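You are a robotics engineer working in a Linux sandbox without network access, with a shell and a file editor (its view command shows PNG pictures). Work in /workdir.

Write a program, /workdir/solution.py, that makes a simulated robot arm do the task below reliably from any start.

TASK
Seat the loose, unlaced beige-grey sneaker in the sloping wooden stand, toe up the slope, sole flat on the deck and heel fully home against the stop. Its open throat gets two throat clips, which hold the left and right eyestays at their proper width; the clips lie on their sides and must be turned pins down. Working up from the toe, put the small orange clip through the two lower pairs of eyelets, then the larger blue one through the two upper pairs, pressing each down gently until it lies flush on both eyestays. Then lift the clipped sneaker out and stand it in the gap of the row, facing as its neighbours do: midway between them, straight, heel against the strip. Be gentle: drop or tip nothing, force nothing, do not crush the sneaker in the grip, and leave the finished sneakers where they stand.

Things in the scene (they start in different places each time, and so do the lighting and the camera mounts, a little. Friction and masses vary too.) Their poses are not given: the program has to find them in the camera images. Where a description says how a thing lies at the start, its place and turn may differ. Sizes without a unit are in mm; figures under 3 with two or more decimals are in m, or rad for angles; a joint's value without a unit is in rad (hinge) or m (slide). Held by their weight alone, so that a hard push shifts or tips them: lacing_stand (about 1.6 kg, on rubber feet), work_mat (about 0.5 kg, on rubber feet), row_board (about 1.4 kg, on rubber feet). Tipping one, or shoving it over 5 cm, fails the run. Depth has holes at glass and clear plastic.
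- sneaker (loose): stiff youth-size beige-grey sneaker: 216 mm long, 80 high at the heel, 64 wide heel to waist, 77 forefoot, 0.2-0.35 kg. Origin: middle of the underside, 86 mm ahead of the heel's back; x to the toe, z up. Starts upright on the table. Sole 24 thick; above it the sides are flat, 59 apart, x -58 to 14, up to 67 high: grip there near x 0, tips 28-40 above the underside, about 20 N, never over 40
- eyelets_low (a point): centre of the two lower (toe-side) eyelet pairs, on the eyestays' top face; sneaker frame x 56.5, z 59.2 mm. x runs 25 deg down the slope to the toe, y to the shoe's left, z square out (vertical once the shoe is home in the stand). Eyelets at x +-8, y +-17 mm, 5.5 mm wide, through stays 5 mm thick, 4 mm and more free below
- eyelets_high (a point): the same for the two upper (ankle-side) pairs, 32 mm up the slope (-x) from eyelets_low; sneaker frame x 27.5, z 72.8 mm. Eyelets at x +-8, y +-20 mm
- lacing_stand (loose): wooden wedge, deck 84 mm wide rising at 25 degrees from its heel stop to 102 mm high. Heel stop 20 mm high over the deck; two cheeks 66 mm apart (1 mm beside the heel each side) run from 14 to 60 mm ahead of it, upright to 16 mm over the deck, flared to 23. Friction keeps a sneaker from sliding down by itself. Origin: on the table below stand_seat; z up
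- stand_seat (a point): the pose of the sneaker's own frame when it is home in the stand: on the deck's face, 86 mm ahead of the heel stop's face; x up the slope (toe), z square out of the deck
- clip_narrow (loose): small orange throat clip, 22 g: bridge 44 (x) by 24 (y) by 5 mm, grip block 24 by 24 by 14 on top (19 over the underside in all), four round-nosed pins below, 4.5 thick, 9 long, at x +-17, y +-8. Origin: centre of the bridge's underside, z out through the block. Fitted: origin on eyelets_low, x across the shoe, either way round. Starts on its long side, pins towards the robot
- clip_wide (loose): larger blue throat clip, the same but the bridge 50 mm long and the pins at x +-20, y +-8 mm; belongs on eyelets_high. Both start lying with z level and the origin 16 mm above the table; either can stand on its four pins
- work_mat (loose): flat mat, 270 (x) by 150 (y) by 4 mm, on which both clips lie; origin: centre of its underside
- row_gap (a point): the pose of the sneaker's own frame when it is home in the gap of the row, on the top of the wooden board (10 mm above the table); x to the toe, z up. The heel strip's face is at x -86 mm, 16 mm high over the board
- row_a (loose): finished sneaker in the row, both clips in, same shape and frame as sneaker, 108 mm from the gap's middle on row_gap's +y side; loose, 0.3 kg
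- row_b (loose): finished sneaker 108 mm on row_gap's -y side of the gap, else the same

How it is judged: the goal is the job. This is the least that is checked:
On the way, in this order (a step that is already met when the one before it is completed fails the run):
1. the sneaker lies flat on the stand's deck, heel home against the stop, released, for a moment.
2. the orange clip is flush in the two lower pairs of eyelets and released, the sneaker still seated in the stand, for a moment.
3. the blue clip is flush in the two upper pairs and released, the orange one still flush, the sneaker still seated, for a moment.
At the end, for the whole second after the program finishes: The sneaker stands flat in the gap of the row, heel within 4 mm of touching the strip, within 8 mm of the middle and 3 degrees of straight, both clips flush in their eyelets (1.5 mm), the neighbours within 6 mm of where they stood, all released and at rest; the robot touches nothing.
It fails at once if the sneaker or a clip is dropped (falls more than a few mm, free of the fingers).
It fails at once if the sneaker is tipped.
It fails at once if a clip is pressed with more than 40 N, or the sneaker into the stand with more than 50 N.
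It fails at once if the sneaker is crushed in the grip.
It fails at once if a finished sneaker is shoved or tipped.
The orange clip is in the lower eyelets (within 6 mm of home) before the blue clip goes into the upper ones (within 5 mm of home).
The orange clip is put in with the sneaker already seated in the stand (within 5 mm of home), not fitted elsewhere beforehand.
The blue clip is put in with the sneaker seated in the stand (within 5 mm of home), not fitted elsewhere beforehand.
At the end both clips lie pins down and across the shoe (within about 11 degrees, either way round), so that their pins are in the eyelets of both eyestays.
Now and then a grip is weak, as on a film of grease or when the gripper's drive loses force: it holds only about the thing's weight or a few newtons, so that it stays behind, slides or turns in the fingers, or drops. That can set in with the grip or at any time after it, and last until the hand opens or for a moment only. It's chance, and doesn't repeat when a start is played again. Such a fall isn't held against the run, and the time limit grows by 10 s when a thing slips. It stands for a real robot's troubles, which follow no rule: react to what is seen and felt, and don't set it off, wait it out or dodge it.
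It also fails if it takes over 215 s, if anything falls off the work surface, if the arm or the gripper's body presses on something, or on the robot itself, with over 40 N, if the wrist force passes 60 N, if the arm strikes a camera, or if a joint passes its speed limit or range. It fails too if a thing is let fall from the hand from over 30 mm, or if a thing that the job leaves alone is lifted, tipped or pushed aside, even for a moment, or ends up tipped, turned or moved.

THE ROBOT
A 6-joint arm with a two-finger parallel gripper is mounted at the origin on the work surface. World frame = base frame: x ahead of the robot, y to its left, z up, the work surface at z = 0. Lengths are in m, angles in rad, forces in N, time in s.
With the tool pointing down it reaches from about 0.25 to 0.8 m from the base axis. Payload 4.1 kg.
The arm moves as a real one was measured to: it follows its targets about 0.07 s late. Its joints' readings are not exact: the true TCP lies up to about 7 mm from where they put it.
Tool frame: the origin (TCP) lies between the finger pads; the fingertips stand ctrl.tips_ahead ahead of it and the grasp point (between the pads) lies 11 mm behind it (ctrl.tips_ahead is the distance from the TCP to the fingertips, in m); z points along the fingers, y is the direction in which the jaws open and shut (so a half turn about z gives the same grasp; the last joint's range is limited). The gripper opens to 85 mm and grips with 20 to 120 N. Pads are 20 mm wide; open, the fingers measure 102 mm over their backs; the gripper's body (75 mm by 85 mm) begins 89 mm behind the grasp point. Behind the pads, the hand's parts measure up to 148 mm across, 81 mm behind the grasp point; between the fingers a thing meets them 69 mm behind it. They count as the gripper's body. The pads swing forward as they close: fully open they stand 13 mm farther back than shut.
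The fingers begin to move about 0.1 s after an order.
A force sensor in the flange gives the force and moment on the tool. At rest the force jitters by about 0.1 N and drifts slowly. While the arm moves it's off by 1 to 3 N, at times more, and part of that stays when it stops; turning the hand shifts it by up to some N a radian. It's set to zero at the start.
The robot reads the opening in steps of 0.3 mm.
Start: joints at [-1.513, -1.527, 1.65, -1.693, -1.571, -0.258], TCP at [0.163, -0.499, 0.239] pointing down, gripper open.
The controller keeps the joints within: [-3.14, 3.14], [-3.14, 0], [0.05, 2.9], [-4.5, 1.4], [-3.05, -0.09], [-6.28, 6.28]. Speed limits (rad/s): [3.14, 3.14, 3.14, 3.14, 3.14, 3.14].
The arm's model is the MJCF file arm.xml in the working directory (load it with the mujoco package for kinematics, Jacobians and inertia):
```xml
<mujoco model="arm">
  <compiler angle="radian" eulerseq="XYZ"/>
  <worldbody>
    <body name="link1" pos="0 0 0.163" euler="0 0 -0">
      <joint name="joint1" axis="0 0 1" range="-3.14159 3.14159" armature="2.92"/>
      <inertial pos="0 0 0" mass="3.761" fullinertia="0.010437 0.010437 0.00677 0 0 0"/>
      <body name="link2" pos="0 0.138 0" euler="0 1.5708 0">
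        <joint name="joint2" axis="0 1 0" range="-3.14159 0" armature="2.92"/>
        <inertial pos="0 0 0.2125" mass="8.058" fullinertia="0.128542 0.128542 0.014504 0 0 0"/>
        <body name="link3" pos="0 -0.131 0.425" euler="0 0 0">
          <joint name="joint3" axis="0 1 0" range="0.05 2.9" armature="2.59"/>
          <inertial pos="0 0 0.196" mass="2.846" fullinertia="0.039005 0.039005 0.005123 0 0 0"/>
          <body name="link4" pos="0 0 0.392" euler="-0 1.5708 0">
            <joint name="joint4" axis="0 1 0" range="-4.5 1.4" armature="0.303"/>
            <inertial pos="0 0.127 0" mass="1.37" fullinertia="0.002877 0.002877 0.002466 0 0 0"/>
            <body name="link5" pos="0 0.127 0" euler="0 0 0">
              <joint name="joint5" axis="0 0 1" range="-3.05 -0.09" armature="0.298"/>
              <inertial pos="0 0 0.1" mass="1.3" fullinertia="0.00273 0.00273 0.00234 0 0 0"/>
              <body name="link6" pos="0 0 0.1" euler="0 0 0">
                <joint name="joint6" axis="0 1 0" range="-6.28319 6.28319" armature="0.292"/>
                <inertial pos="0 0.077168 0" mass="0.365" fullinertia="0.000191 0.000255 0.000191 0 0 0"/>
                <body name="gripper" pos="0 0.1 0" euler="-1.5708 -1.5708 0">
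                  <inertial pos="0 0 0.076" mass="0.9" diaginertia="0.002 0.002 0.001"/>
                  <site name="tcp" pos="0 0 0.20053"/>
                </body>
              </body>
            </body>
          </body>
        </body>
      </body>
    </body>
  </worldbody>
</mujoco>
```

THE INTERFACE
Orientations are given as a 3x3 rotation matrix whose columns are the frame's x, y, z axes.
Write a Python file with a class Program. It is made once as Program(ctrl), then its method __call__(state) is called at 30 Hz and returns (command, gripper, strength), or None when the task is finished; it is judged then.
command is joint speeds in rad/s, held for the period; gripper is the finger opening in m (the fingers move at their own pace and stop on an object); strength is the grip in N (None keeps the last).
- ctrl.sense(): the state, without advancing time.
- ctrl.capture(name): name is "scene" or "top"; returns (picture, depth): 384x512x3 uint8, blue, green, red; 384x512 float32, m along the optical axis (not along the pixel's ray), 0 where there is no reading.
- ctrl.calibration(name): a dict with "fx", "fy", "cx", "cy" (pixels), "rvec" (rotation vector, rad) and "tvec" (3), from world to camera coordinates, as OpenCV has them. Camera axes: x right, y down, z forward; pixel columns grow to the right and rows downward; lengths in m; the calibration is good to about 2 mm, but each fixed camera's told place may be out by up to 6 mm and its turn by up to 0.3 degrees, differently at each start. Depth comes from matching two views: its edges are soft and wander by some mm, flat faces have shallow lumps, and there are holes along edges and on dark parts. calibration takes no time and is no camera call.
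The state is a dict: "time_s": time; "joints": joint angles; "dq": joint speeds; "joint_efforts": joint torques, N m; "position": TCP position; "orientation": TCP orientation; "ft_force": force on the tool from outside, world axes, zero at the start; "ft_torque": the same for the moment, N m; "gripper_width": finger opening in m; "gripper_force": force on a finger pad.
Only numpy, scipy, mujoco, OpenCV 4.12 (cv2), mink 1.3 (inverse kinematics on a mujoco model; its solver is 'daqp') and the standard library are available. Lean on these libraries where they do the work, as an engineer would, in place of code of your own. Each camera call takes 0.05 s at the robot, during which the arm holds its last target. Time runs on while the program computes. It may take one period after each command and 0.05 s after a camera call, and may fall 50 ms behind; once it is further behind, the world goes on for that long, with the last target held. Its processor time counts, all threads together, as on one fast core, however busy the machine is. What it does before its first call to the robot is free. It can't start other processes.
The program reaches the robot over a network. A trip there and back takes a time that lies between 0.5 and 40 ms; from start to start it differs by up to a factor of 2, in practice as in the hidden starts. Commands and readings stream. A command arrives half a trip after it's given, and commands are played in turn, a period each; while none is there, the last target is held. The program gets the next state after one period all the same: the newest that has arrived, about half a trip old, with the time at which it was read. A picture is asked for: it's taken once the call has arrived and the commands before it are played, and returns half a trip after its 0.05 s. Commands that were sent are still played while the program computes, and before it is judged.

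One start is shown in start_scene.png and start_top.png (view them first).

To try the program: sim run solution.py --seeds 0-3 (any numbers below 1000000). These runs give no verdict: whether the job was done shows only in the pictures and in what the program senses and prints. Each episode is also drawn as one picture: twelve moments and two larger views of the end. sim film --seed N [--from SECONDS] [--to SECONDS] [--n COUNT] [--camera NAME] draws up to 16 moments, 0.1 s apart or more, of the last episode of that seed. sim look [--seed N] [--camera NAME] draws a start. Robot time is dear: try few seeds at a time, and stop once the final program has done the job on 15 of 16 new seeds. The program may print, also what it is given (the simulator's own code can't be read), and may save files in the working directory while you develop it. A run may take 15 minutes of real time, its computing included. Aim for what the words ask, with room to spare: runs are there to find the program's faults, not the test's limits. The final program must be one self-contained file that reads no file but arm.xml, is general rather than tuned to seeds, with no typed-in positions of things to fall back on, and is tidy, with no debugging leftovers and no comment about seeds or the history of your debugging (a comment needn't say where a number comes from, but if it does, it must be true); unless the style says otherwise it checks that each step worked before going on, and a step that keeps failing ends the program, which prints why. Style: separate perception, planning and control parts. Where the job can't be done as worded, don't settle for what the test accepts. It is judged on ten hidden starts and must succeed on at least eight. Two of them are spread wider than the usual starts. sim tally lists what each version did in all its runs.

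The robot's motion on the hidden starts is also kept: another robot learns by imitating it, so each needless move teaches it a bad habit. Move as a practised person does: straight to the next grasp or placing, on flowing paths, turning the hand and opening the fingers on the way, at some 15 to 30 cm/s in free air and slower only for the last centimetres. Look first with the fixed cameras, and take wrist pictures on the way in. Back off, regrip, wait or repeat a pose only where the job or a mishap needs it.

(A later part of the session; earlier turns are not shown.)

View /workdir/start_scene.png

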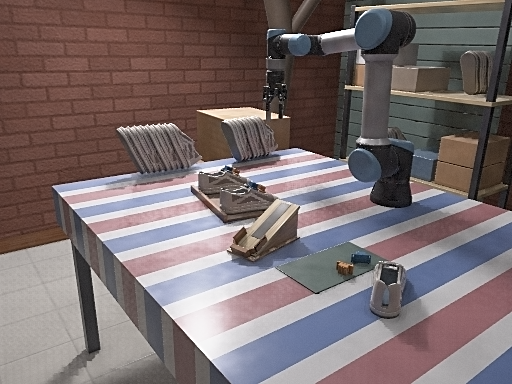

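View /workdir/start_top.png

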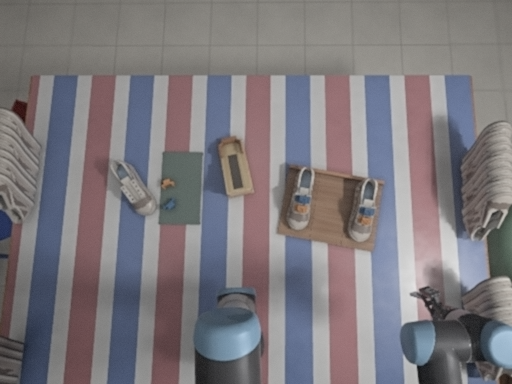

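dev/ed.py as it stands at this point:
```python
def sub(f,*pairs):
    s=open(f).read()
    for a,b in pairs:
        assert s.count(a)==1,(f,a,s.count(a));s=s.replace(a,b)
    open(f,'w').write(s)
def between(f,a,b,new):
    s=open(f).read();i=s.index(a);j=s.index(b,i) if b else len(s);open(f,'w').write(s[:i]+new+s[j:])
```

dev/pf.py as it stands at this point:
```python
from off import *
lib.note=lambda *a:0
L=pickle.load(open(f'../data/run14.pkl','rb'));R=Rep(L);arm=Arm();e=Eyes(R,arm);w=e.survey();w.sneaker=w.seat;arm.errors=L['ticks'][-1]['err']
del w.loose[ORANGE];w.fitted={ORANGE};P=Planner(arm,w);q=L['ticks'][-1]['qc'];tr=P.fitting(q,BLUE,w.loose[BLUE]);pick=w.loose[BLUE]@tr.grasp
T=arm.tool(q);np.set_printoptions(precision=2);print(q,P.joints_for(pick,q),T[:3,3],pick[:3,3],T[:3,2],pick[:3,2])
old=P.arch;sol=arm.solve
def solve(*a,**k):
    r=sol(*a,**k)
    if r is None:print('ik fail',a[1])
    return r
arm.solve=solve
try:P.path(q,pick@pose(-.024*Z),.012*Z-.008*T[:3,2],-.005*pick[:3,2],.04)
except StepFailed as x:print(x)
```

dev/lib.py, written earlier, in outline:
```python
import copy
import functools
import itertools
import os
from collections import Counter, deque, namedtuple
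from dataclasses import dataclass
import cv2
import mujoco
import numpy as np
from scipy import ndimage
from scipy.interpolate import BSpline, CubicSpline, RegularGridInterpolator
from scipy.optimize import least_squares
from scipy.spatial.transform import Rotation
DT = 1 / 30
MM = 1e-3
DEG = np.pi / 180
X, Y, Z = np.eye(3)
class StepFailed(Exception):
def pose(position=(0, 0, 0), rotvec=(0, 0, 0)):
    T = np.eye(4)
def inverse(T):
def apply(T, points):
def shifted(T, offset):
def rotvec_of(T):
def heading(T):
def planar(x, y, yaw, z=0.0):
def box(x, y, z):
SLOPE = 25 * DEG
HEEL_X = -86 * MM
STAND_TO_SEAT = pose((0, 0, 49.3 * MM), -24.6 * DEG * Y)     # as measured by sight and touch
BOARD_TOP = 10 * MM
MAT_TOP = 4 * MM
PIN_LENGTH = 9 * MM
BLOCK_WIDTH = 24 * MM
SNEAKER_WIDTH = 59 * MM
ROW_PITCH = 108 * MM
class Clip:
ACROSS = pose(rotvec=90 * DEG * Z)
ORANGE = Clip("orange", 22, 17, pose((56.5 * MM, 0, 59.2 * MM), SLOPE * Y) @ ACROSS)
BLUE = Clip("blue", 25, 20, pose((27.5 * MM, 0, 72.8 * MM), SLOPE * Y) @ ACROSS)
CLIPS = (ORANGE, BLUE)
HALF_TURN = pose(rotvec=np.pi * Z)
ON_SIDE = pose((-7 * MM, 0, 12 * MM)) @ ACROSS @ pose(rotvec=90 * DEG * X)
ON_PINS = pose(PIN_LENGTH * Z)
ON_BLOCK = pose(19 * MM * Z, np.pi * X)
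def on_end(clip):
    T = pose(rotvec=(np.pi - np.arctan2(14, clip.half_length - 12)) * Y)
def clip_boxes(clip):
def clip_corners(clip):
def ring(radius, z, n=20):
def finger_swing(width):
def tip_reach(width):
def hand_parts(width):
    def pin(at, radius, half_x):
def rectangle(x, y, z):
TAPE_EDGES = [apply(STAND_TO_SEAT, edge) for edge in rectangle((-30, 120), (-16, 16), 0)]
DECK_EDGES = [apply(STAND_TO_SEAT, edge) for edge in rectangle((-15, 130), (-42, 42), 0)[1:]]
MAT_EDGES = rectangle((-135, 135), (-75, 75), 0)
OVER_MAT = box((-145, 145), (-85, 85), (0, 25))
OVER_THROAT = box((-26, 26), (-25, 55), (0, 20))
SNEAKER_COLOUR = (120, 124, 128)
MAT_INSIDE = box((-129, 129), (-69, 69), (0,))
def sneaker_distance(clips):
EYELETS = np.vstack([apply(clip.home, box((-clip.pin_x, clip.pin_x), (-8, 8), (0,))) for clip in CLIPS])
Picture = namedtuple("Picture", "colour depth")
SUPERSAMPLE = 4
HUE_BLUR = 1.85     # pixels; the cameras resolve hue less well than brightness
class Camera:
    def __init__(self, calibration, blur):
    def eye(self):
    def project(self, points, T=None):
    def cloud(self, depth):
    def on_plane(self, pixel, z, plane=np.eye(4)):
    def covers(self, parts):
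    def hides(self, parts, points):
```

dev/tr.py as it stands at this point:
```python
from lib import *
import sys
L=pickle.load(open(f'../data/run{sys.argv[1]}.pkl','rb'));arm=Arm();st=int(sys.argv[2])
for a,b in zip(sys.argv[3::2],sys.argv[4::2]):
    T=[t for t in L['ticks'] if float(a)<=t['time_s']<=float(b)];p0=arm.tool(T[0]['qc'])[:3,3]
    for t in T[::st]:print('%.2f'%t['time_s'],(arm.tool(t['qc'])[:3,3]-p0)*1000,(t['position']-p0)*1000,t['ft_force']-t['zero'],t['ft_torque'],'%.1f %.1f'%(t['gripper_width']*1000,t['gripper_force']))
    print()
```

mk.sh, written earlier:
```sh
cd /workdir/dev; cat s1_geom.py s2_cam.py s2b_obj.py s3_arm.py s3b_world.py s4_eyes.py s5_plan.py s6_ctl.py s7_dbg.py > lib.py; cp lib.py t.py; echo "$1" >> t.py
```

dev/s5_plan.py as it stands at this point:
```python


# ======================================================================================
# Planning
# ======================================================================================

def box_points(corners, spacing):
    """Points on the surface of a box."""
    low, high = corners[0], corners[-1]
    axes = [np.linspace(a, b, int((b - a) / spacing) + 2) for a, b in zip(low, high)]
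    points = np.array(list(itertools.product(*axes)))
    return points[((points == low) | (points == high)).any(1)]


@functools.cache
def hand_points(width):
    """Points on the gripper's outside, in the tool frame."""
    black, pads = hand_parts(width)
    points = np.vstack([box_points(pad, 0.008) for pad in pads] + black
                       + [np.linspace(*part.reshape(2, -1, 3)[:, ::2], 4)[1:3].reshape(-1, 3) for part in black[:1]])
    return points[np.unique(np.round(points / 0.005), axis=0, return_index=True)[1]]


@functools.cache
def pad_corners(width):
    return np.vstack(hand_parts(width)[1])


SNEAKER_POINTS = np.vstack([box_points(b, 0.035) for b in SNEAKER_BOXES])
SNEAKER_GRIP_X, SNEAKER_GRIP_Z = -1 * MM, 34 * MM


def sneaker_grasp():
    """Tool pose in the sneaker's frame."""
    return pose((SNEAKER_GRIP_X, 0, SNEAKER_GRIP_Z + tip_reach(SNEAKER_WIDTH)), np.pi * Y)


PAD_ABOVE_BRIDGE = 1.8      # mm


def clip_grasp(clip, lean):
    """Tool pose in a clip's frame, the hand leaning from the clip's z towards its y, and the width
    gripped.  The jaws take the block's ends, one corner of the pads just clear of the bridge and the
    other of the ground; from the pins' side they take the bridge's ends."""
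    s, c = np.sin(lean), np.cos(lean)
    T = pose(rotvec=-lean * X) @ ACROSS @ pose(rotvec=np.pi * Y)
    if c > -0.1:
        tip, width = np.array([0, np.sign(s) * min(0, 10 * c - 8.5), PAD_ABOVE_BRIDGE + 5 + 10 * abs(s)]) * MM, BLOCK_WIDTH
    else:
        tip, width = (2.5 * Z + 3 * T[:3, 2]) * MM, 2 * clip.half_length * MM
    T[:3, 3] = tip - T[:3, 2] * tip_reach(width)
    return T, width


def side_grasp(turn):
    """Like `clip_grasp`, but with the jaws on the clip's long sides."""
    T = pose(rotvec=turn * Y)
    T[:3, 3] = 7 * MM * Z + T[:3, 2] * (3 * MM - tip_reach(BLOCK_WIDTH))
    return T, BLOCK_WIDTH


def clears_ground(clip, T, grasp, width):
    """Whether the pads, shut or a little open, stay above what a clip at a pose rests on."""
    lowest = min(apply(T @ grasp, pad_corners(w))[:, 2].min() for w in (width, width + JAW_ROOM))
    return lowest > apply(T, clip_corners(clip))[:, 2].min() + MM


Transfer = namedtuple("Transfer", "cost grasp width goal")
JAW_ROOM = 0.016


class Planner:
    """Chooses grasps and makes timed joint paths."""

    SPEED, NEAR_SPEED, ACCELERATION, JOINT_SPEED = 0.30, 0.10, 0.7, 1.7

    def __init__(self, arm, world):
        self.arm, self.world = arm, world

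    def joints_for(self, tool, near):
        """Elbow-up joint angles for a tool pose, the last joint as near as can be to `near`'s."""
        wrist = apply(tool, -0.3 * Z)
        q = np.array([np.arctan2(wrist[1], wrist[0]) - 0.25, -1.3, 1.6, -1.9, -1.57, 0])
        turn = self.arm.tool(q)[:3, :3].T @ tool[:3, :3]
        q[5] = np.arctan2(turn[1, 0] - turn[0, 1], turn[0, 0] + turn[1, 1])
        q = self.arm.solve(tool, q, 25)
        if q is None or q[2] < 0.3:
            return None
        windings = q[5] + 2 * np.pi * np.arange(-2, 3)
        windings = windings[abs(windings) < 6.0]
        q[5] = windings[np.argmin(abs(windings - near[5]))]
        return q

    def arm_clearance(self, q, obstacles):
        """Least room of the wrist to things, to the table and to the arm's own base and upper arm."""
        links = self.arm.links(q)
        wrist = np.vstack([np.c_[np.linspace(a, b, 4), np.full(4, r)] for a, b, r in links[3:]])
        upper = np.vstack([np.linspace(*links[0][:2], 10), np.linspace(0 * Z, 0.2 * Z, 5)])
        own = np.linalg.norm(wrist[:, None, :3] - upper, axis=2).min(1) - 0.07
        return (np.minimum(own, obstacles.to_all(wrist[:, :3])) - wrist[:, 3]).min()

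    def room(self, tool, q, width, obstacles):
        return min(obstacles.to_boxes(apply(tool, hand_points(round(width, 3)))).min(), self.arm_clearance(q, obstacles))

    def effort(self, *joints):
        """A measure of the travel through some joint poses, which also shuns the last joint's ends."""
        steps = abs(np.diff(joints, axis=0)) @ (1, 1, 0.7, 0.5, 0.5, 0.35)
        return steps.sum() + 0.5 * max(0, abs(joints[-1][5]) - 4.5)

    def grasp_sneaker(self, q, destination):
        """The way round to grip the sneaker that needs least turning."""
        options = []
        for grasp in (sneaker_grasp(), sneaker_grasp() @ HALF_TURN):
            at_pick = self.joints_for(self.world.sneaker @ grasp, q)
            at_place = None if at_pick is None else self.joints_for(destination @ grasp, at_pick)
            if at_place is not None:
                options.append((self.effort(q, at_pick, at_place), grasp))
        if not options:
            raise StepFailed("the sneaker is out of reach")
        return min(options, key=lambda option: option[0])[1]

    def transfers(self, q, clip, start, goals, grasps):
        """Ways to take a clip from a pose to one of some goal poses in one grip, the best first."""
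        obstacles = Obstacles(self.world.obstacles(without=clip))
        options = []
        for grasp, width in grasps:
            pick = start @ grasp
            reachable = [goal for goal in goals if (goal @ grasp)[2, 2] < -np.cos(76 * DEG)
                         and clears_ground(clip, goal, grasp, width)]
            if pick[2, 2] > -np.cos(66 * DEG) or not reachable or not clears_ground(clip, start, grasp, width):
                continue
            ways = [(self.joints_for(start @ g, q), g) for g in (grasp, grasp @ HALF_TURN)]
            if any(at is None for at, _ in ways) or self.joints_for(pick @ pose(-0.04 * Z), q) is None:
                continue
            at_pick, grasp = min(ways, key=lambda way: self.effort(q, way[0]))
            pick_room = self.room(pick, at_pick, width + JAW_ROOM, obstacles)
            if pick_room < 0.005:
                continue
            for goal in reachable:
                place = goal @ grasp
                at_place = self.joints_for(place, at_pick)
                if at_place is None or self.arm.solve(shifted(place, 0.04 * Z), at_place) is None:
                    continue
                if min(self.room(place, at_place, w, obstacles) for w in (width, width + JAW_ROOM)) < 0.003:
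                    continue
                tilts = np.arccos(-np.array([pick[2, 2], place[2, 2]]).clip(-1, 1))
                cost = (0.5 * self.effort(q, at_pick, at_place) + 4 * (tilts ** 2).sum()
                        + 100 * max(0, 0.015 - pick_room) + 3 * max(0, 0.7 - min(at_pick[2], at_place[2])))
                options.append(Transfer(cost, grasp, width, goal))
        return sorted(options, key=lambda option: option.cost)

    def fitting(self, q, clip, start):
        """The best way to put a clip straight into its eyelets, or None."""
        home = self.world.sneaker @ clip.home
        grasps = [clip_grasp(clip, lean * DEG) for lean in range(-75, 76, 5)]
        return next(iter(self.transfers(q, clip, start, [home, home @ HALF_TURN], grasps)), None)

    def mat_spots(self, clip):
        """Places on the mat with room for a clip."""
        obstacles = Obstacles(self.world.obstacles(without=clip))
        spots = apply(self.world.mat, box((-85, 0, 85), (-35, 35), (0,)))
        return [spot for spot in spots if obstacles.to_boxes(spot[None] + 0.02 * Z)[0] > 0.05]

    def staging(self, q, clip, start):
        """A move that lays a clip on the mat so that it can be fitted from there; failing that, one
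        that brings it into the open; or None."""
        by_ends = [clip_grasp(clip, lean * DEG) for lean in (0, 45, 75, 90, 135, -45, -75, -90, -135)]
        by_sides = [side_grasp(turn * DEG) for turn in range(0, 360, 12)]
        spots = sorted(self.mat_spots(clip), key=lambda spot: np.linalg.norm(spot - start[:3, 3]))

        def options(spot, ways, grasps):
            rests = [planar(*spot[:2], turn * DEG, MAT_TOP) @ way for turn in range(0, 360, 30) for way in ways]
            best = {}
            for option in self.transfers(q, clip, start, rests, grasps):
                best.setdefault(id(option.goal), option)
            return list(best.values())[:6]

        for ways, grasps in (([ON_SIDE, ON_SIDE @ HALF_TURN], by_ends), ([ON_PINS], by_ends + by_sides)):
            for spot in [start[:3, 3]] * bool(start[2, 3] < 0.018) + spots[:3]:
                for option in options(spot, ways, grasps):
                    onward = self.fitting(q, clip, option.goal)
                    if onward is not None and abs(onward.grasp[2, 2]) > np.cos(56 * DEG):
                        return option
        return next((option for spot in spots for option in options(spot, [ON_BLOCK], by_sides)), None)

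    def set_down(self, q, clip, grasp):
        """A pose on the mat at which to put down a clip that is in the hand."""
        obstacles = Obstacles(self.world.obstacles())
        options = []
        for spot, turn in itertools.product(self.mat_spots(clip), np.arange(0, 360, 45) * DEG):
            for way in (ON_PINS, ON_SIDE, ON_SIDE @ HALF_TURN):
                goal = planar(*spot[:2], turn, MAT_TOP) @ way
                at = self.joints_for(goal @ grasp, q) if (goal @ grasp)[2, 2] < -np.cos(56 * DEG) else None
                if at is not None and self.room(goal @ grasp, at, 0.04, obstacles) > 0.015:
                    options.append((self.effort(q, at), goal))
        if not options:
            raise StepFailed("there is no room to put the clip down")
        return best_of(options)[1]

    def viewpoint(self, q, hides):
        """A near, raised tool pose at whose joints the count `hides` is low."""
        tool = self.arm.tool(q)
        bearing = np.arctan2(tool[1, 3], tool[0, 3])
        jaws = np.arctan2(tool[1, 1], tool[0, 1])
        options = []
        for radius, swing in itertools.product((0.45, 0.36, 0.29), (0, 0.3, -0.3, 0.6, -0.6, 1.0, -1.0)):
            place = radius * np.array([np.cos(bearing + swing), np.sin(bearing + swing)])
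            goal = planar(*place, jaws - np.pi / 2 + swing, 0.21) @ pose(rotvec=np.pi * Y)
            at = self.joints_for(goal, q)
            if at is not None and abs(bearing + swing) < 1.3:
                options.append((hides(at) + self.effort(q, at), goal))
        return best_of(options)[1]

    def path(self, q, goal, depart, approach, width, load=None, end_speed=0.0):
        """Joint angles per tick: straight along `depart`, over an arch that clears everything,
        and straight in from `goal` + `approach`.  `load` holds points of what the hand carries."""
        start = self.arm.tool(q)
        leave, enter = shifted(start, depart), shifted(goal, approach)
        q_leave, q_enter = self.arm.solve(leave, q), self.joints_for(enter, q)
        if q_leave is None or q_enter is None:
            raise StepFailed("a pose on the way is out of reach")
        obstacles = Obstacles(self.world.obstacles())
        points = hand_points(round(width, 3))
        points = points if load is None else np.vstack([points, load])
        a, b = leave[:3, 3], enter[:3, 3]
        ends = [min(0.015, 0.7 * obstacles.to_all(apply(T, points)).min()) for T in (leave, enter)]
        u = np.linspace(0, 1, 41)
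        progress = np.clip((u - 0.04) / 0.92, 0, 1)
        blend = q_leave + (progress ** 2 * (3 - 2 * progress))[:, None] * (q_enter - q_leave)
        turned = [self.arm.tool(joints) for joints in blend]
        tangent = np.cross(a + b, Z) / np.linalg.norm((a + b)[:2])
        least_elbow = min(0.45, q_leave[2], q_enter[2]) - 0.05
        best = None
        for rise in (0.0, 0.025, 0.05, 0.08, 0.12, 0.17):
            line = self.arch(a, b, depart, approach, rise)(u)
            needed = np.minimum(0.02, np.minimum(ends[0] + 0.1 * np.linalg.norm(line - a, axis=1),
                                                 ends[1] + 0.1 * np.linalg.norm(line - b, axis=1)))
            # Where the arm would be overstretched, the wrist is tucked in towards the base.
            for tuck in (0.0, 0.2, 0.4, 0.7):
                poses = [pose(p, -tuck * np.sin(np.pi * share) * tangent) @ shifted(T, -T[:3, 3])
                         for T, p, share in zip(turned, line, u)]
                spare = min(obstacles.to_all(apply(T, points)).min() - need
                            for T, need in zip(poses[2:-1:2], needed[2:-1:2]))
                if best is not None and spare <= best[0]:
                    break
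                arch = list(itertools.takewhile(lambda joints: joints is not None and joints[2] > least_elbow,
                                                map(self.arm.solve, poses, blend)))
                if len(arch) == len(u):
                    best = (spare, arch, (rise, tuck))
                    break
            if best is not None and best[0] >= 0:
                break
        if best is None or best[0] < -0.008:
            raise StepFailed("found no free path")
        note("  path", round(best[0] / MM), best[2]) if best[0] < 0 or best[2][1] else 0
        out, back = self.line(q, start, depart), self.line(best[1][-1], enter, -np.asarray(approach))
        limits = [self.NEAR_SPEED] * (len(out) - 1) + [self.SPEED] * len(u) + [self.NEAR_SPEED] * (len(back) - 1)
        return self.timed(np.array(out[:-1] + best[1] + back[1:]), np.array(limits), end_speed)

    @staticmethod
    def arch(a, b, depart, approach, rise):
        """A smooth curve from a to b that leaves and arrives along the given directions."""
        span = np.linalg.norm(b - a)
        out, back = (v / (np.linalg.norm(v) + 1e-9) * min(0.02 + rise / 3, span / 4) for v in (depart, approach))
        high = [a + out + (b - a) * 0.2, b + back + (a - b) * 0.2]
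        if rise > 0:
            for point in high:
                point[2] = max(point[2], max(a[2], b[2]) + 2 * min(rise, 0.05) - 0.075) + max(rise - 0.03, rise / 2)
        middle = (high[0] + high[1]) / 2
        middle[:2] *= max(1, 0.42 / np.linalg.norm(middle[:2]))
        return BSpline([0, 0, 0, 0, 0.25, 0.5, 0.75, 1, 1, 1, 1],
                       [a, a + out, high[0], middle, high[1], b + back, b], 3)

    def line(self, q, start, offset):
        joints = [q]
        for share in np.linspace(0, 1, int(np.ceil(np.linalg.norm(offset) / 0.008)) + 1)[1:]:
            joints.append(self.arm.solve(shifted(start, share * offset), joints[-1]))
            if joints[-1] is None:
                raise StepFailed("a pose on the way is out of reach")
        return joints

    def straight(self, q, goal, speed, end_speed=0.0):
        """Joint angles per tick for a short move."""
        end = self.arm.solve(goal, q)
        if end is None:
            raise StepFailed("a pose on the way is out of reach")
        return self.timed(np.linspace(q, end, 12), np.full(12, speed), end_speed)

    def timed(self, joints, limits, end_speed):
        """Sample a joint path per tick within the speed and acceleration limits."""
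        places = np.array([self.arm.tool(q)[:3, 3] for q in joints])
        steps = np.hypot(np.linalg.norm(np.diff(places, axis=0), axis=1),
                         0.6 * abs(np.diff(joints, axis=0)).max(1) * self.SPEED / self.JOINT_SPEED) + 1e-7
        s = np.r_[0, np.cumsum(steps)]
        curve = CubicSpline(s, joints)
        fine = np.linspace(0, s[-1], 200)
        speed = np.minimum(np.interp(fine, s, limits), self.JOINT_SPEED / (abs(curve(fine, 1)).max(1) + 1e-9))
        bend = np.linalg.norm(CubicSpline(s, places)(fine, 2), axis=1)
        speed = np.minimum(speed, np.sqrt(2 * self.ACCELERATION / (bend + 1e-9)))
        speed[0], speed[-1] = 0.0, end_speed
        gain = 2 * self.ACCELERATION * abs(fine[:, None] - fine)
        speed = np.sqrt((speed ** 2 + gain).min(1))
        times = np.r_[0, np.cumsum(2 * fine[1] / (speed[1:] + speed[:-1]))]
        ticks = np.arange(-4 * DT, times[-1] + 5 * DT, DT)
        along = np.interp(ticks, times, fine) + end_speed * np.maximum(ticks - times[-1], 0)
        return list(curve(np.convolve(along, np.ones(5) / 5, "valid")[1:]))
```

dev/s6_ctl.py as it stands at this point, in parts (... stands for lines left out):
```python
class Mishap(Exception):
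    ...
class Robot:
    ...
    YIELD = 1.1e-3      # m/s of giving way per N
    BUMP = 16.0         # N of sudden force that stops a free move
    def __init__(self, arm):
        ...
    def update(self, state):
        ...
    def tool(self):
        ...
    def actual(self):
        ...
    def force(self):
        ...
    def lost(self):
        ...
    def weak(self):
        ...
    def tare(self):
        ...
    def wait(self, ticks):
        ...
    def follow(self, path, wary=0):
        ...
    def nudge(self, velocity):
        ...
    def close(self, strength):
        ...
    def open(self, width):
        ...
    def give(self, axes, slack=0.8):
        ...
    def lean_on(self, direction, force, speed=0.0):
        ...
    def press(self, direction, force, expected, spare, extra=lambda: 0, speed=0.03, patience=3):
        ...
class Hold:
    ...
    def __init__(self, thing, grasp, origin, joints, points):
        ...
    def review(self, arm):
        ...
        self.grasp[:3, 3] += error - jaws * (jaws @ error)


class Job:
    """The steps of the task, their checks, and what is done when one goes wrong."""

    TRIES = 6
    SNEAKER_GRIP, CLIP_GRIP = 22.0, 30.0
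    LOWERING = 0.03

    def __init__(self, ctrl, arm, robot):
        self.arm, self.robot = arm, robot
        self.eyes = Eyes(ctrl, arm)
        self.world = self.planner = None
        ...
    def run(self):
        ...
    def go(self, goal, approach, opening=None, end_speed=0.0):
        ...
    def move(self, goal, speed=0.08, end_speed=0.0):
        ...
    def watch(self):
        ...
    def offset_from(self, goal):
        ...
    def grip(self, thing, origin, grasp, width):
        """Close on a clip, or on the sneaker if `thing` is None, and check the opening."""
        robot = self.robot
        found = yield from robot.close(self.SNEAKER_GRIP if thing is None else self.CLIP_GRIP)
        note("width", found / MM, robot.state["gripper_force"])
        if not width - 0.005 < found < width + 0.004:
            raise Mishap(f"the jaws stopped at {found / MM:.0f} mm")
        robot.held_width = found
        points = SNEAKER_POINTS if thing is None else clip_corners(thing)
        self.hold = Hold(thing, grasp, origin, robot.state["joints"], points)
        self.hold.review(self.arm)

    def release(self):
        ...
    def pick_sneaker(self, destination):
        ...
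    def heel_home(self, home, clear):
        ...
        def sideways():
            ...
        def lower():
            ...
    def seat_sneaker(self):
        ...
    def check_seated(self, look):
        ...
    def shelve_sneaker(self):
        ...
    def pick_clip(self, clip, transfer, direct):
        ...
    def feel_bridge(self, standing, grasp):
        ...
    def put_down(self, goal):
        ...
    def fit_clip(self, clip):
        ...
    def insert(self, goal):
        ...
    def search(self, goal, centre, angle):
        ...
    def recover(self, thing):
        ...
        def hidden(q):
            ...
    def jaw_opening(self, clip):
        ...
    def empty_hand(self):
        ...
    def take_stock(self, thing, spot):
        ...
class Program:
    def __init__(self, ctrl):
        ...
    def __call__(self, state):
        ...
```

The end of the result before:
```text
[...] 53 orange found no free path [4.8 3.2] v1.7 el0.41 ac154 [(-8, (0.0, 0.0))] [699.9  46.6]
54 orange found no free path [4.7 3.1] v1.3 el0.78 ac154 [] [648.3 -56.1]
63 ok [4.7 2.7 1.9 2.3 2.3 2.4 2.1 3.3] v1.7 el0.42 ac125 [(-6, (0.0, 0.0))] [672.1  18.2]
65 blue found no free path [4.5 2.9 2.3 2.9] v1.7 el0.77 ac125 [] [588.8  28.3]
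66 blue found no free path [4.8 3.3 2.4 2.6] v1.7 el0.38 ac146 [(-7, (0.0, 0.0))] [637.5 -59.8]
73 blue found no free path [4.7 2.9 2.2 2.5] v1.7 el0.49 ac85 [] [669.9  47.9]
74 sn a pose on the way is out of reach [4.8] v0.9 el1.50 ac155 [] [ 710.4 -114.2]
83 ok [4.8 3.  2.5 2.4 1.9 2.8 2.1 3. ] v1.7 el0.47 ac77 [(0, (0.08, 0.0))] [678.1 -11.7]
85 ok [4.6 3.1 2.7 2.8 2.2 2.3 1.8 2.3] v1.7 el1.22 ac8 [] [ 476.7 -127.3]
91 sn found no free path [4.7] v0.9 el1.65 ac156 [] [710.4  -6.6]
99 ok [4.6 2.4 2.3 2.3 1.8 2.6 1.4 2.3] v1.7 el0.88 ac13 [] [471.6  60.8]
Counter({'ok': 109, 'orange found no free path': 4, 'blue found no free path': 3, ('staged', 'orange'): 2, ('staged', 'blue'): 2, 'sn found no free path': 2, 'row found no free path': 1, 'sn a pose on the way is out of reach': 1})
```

```bash
cd /workdir/dev; python - <<'E'
from ed import *
sub('s5_plan.py',("tangent = np.cross(a + b, Z)","tangent = np.cross(Z, a + b)"),
("self.arm_clearance(q, obstacles))","self.arm_clearance(q, obstacles) - 0.015)"),
('''def sneaker_grasp():
    """Tool pose in the sneaker's frame."""
    return pose((SNEAKER_GRIP_X, 0, SNEAKER_GRIP_Z + tip_reach(SNEAKER_WIDTH)), np.pi * Y)''',
'''def sneaker_grasp(lean):
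    """Tool pose in the sneaker's frame, the hand leaning towards the toe."""
    return pose(SNEAKER_GRIP, (np.pi + lean) * Y) @ pose(-tip_reach(SNEAKER_WIDTH) * Z)'''),
("SNEAKER_GRIP_X, SNEAKER_GRIP_Z = -1 * MM, 34 * MM","SNEAKER_GRIP = np.array([-1, 0, 34]) * MM"),
('''                if at_place is None or self.arm.solve(shifted(place, 0.04 * Z), at_place) is None:''',
'''                if at_place is None or not self.reaches(shifted(place, 0.03 * Z), at_place):'''),
('''    def arm_clearance''','''    def reaches(self, tool, near):
        q = self.arm.solve(tool, near, 15)
        return q is not None and q[2] > self.LEAST_ELBOW

    def arm_clearance'''),
("if q is None or q[2] < 0.3:","if q is None or q[2] < self.LEAST_ELBOW:"),
("0.7, 1.7\n","0.7, 1.7\n    LEAST_ELBOW = 0.3\n"))
between('s5_plan.py',"    def grasp_sneaker","    def transfers",'''    def grasp_sneaker(self, q, destination):
        """The way round to grip the sneaker that needs least turning.  The hand stands square
        to the sole unless that would overstretch the arm."""
        options = []
        for lean, turn in itertools.product((0, 10, 20), (np.eye(4), HALF_TURN)):
            grasp = sneaker_grasp(lean * DEG) @ turn
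            over_pick = self.joints_for(self.world.sneaker @ pose(0.05 * Z) @ grasp, q)
            over_place = None if over_pick is None else self.joints_for(destination @ pose(0.05 * Z) @ grasp, over_pick)
            if over_place is not None:
                stretch = max(0, 0.55 - min(over_pick[2], over_place[2]))
                options.append((self.effort(q, over_pick, over_place) + 0.1 * lean + 20 * stretch, grasp))
        if not options:
            raise StepFailed("the sneaker is out of reach")
        return best_of(options)[1]

''')
sub('s6_ctl.py',("SNEAKER_GRIP, CLIP_GRIP = 22.0, 30.0","SNEAKER_FORCE, CLIP_FORCE = 22.0, 30.0"),("self.SNEAKER_GRIP if thing is None else self.CLIP_GRIP","self.SNEAKER_FORCE if thing is None else self.CLIP_FORCE"))
E
sh mk.sh; sed -i "s/C\[r\]+=1/C[r]+=1;C['lean',round(g[2,2],2)]+=1/" dry.py; python pf.py | tail -1; python dry.py 0 40; python dry.py 1.3 120
```

```text
[ 0.   -0.64  0.57 -0.82 -1.7  -0.16] [ 0.35 -0.51  0.75 -0.87 -1.82 -0.18] [0.62 0.09 0.15] [0.52 0.25 0.02] [-0.62 -0.13 -0.77] [-0.66 -0.49 -0.57]
8 ok [4.7 2.7 2.  2.6 1.9 2.9 1.4 2.4] v1.7 el0.43 ac64 [(12, (0.05, 0.2))] [627.6  44.7]
9 ok [4.4 2.5 2.3 2.7 2.2 1.1 1.4 3.  1.4 2.5] v1.7 el0.40 ac139 [(1, (0.0, 0.2))] [601.  -53.2]
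13 ok [4.4 2.5 2.3 2.7 1.9 2.9 1.4 2.4] v1.7 el0.28 ac86 [(11, (0.025, 0.2)), (9, (0.025, 0.2))] [623. -39.]
17 ok [4.5 2.5 2.5 2.9 1.9 2.3 2.1 2.4] v1.7 el0.45 ac96 [(11, (0.05, 0.2))] [674.3   6.7]
18 ok [4.3 2.4 2.  2.5 2.2 1.9 2.  3.1] v1.7 el0.55 ac101 [(8, (0.025, 0.2))] [619.7  47. ]
21 ok [4.5 2.6 2.4 2.7 2.2 2.6 1.4 2.3] v1.7 el0.57 ac114 [(11, (0.025, 0.2))] [608.3 -48.3]
33 ok [4.4 2.3 1.9 2.7 1.9 1.1 1.5 2.3 2.  2.3] v1.7 el0.42 ac132 [(1, (0.025, 0.2))] [622.2  50.9]
Counter({'ok': 40, ('lean', np.float64(-1.0)): 40, ('staged', 'blue'): 5, ('staged', 'orange'): 0})
3 ok [4.4 3.1 2.7 2.9 2.4 3.5 2.1 2.7] v1.7 el0.48 ac79 [(17, (0.05, 0.2))] [671.  -39.6]
20 ok [4.5 3.1 2.6 2.5 2.2 2.5 1.8 2.6] v1.7 el0.54 ac110 [(5, (0.025, 0.2))] [ 702.1 -135.6]
21 ok [4.6 3.1 2.4 2.9 2.9 2.3 1.9 2.3] v1.7 el1.18 ac47 [(-4, (0.17, 0.0))] [553.   23.2]
54 ok [4.7 3.1 2.5 2.8 2.  2.4 2.  2.8] v1.7 el0.42 ac114 [(3, (0.025, 0.2)), (12, (0.025, 0.2))] [648.3 -56.1]
63 ok [4.7 2.7 2.1 2.3 2.3 2.4 2.1 3.3] v1.7 el0.42 ac125 [(11, (0.05, 0.2))] [672.1  18.2]
65 ok [4.5 2.9 2.3 2.9 1.9 2.7 1.4 3.1] v1.7 el0.44 ac125 [(12, (0.025, 0.2))] [588.8  28.3]
66 ok [4.8 3.3 2.4 2.8 2.1 2.6 1.4 2.6] v1.7 el0.34 ac90 [(12, (0.025, 0.2)), (11, (0.025, 0.2))] [637.5 -59.8]
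73 ok [4.7 2.9 2.2 2.5 2.4 2.5 2.1 3. ] v1.7 el0.49 ac85 [(11, (0.025, 0.2)), (6, (0.12, 0.2))] [669.9  47.9]
85 ok [4.6 3.1 2.7 2.4 2.3 2.3 1.7 2.3] v1.7 el1.11 ac13 [] [ 476.7 -127.3]
Counter({'ok': 120, ('lean', np.float64(-1.0)): 110, ('lean', np.float64(-0.98)): 10, ('staged', 'orange'): 2, ('staged', 'blue'): 2})
```

```bash
cd /workdir/dev; python - <<'E'
from ed import *
sub('s5_plan.py',("if best is not None and spare <= best[0]:","if best is not None and spare < min(0, best[0] + 0.002):"))
E
sh mk.sh; python dry.py 1.6 120 | grep -v " ok .*ac[0-9][0-9]* \[([0-9]"; sh mk.sh 'def over(j, T): return np.linalg.norm(j.offset_from(T))
FAULT += [(BLUE, lambda j,k: over(j, j.world.sneaker@BLUE.home)<.016, 6, .006), (None, lambda j,k: k>8 and len(j.world.fitted)==2, 5, .004)]'
cd ..; sim run dev/t.py --seeds 13
```

```text
33 ok [4.5 2.9 2.5 2.5 2.5 2.5 1.4 2.5] v1.7 el1.43 ac5 [] [ 396.  -104.4]
Counter({'ok': 120, ('lean', np.float64(-1.0)): 94, ('lean', np.float64(-0.98)): 17, ('lean', np.float64(-0.94)): 9, ('staged', 'blue'): 5, ('staged', 'orange'): 0})
seed 13: ran (48.3 s, 1.2 s of it while the program computed)
  peaks (forces smoothed over 0.04 s; joint_speed as a share of its limit): {'wrist_N': 24.58, 'joint_speed': 0.54}
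  printed:
    0.00   clipfit [16, 361]
    0.00   clipfit [38, 121]
    5.78 width 57.9 27.4
    8.31   calib [-2.2  1.2 -1.6] ts
    8.31   inhand [-1.4 -0.9 -2.1]
    8.31 held [ 0.2  1.4 -0.1] [0.1 0.  0.2]
    8.75 down [ 7.7  0.2 25.2]
    9.82 deck [6.8 0.7 0.6] [ 1.8 -0.6  9. ]
    10.42 stop [0.1 0.6 0.8] [-4.6  1.5  6.9]
    10.62 release [0.2 0.6 0.8] [-1.7  0.9  4.5]
    10.88 seated [ 0.1  0.6 -0. ] [0.3 0.  0.7] 8
    10.88 plan 55 [-0.6 -0.  -0.8] [-0.8  0.2 -0.6]
    13.01   calib [ 0.6 -0.1  0. ] tsts
    14.01 width 21.4 30.9
    18.04 stall [ 0.  -0.1  0.5] [-1.1 -0.3  5.2]
    18.24 plan 40 [ 0.2 -0.7 -0.6] [-0.6  0.2 -0.8]
    20.20   calib [0.1 0.4 0.1] tststs
    20.20 shows True
    21.20 width 21.4 30.9
    23.30 INJECT [519.5  63.4 162. ]
    While fitting the blue clip: the grip gave way
    23.83 recover
    26.13   clipfit [767, 791, 864]
    26.13   found blue [514.8  65.7 135.9] [-0.  0.  1.] [ 0.8 -1.  33.2]
    26.13 plan 0 [ 0. -0. -1.] [ 0. -0. -1.]
    28.27   calib [-0.1  0.   0. ] tststss
    28.27 shows None
    30.55 felt -9.2
    32.28 width 57.9 24.9
    32.55 INJECT [528.6  61.2  89.3]
    While standing the sneaker in the row: the grip gave way
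    32.78 recover
    36.88   sneaker 2.4 [511.3  66.4  50.6] [ 34.8  -4.1 162.9] [ 0.4 -0.1  0.9]
    36.88   flat 2.4 [-19.   -0.6   0. ] 1.0
    39.75 width 57.9 24.8
    42.22 down [ 9.3 -0.2 24.8]
    43.38 deck [ 8.9 -0.  -0.5] [-1.3  0.8  9.5]
    43.85 stop [ 2.7 -0.1 -0.3] [-9.4  2.4  6.4]
    44.05 release [ 2.9 -0.  -0.3] [-3.8  0.4  3.4]
    44.05 yaw [-0.  -0.1 -0. ]
    45.15 DONE
    46.78 END [ 0.8  1.7 -0.4] [-0.1  2.5  0.5]
    saved 15
seed 13 drawn, picture: /workdir/pics/film_61_13.png
1 run
```

```bash
cd /workdir/dev; cat > pk.py <<'E'
from lib import *
import sys
for k in sys.argv[1:]:
    L=pickle.load(open(f'../data/run{k}.pkl','rb'));F=np.array([t['ft_force'] for t in L['ticks']]);n=np.linalg.norm(F-ndimage.median_filter(F,(41,1)),axis=1)
    print(k,[(round(L['ticks'][i]['time_s'],2),round(n[i])) for i in range(1,len(n)-1) if n[i]>9 and n[i]>=n[max(i-5,0):i+6].max()])
E
python pk.py 15; python tr.py 15 2 32.2 34.9
```

View /workdir/pics/film_61_13.png

```text
15 [(13.94, 12), (23.67, 14), (32.95, 26), (43.85, 10)]
32.22 [0. 0. 0.] [ 0.1 -0.1  0.1] [ 0.8 -1.8  2.5] [-0.3 -0.4  0.1] 57.9 24.5
32.28 [ 0.1 -0.   0.2] [ 0.1 -0.1  0.2] [ 1.7 -0.5  4. ] [-0.2 -0.3  0.1] 57.9 24.9
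32.35 [ 0.4 -0.1  1.2] [ 0.1 -0.1  0.2] [ 1.  -0.4  0.5] [-0.2 -0.6  0.1] 57.9 24.6
32.42 [ 1.5 -0.4  4. ] [ 0.2 -0.1  0.7] [ 1.3 -0.2 -1.8] [-0.2 -0.9  0. ] 57.9 24.4
32.48 [ 3.2 -0.8  8.7] [ 0.9 -0.3  2.7] [ 1.5 -0.1 -3.1] [-0.2 -1.   0. ] 57.9 24.4
32.55 [ 5.4 -1.3 14.6] [ 2.4 -0.6  6.7] [ 1.8  0.2 -2.7] [-0.2 -1.1  0. ] 57.9 24.4
32.62 [ 7.6 -1.8 20.6] [ 4.4 -1.1 12.1] [ 1.6 -0.4 -2.5] [-0.2 -1.   0. ] 57.9 24.4
32.68 [ 9.5 -2.3 25.7] [ 6.7 -1.6 18.1] [1.  0.3 1. ] [-0.1 -0.6  0. ] 61.1 0.0
32.75 [ 9.9 -2.4 27. ] [ 8.9 -2.2 23.9] [ 1.3 -0.3  1.3] [-0.1 -0.7  0. ] 61.8 0.0
32.82 [ 9.9 -2.4 27. ] [10.  -2.4 26.7] [ 1.9 -0.2  0.4] [-0.1 -0.7  0. ] 61.8 0.0
32.88 [ 9.2 -2.2 25.1] [10.3 -2.5 27.4] [ 0.2 -0.6  3.7] [ 0.1 -0.2  0. ] 57.0 23.7
32.95 [ 9.4 -2.3 25.6] [10.3 -2.4 26.9] [ 3.4 -1.9 26.3] [0.4 1.5 0. ] 57.0 25.5
33.02 [ 9.2 -2.2 25. ] [10.2 -2.4 26.9] [-0.2 -0.4  1.2] [ 0.1 -0.6  0. ] 57.0 24.2
33.08 [ 8.5 -2.1 23.1] [ 9.7 -2.3 25.9] [ 0.1 -0.4  1.4] [ 0.1 -0.7  0. ] 57.0 25.5
33.15 [ 7.8 -1.9 21.2] [ 9.  -2.1 24.1] [0.3 0.1 0.6] [ 0.2 -0.7 -0. ] 57.0 27.1
33.22 [ 7.1 -1.7 19.3] [ 8.3 -1.9 22.2] [ 0.4 -0.7  0.6] [ 0.1 -0.7  0. ] 57.0 28.6
33.28 [ 6.4 -1.6 17.5] [ 7.6 -1.7 20.3] [-0.4 -0.4  1.6] [ 0.1 -0.7  0. ] 57.0 30.1
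33.35 [ 5.7 -1.4 15.6] [ 6.9 -1.6 18.4] [ 0.4 -1.2  1.1] [ 0.1 -0.7  0. ] 57.0 31.5
33.42 [ 5.  -1.2 13.7] [ 6.2 -1.4 16.6] [-0.1 -1.4  1.2] [ 0.1 -0.7  0. ] 57.0 33.0
33.48 [ 4.3 -1.1 11.9] [ 5.5 -1.3 14.7] [-0.1 -0.9  1.5] [ 0.1 -0.7  0. ] 57.0 34.5
33.55 [ 3.6 -0.9 10. ] [ 4.8 -1.1 12.9] [ 0.6 -1.5  1.8] [ 0.1 -0.7  0. ] 57.0 36.2
33.62 [ 2.9 -0.7  8.1] [ 4.2 -0.9 11. ] [ 0.8 -0.9  2.1] [ 0.1 -0.7  0. ] 57.0 38.0
33.68 [ 2.2 -0.5  6.3] [ 3.5 -0.8  9.2] [ 0.8 -0.5  1.6] [ 0.1 -0.7  0. ] 57.0 39.9
33.75 [ 1.5 -0.4  4.5] [ 2.8 -0.6  7.3] [ 0.9 -0.6  2.7] [ 0.1 -0.7  0. ] 57.0 41.9
33.82 [ 1.1 -0.3  3.2] [ 2.1 -0.4  5.5] [ 0.7 -0.6  3.7] [ 0.1 -0.7  0. ] 57.0 44.1
33.88 [ 0.7 -0.2  2.3] [ 1.6 -0.3  4.1] [ 1.3 -0.8  3.5] [ 0.2 -0.7  0. ] 57.0 46.0
33.95 [ 0.5 -0.1  1.7] [ 1.2 -0.2  3. ] [ 1.1 -0.7  3.5] [ 0.2 -0.7  0. ] 57.0 47.5
34.02 [ 0.3 -0.1  1.1] [ 1.  -0.1  2.2] [ 0.9 -0.9  3.4] [ 0.2 -0.7  0. ] 57.3 47.1
34.08 [ 0.1 -0.   0.5] [ 0.7 -0.1  1.6] [ 0.8 -0.7  1.9] [ 0.1 -0.7  0. ] 57.6 39.1
34.15 [-0.1  0.  -0. ] [ 0.5 -0.   1. ] [ 0.6 -0.6  2.4] [ 0.2 -0.7  0. ] 57.6 38.2
34.22 [-0.1  0.  -0. ] [0.3 0.  0.5] [ 0.2 -0.5  1.6] [ 0.1 -0.7  0. ] 57.6 38.1
34.28 [-0.1  0.  -0. ] [0.2 0.  0.3] [ 0.4 -0.4  2.1] [ 0.1 -0.7  0. ] 57.6 38.1
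34.35 [-0.1  0.  -0. ] [-0.1  0.   0. ] [-1.5 -0.6 -1.9] [-0.1 -0.6  0. ] 65.9 0.0
34.42 [-0.1  0.  -0. ] [-0.1  0.  -0. ] [-1.7 -0.8 -2. ] [-0.1 -0.6  0. ] 75.8 0.0
34.48 [-0.1  0.   0.1] [-0.1  0.  -0. ] [-1.6 -0.9 -1.6] [-0.1 -0.6  0. ] 84.5 0.0
34.55 [ 0.3 -0.1  1.1] [-0.1  0.   0.1] [-1.7 -0.6 -1.9] [-0.1 -0.6  0. ] 85.1 0.0
34.62 [ 1.5 -0.4  3.8] [ 0.1 -0.1  0.7] [-1.7 -0.8 -2.3] [-0.1 -0.6  0. ] 85.1 0.0
34.68 [ 3.5 -0.9  8.5] [ 0.9 -0.3  2.7] [-2.  -0.5 -3. ] [-0.1 -0.7  0. ] 85.1 0.0
34.75 [ 6.  -1.5 14.2] [ 2.6 -0.7  6.6] [-2.2 -0.8 -3.4] [-0.1 -0.7  0. ] 85.1 0.0
34.82 [ 8.6 -2.1 20. ] [ 5.  -1.2 11.9] [-1.4 -0.7 -2.7] [-0.1 -0.7  0. ] 85.1 0.0
34.88 [11.1 -2.7 25.8] [ 7.6 -1.9 17.8] [-0.8 -0.8 -2.7] [-0.1 -0.7  0. ] 85.1 0.0
```

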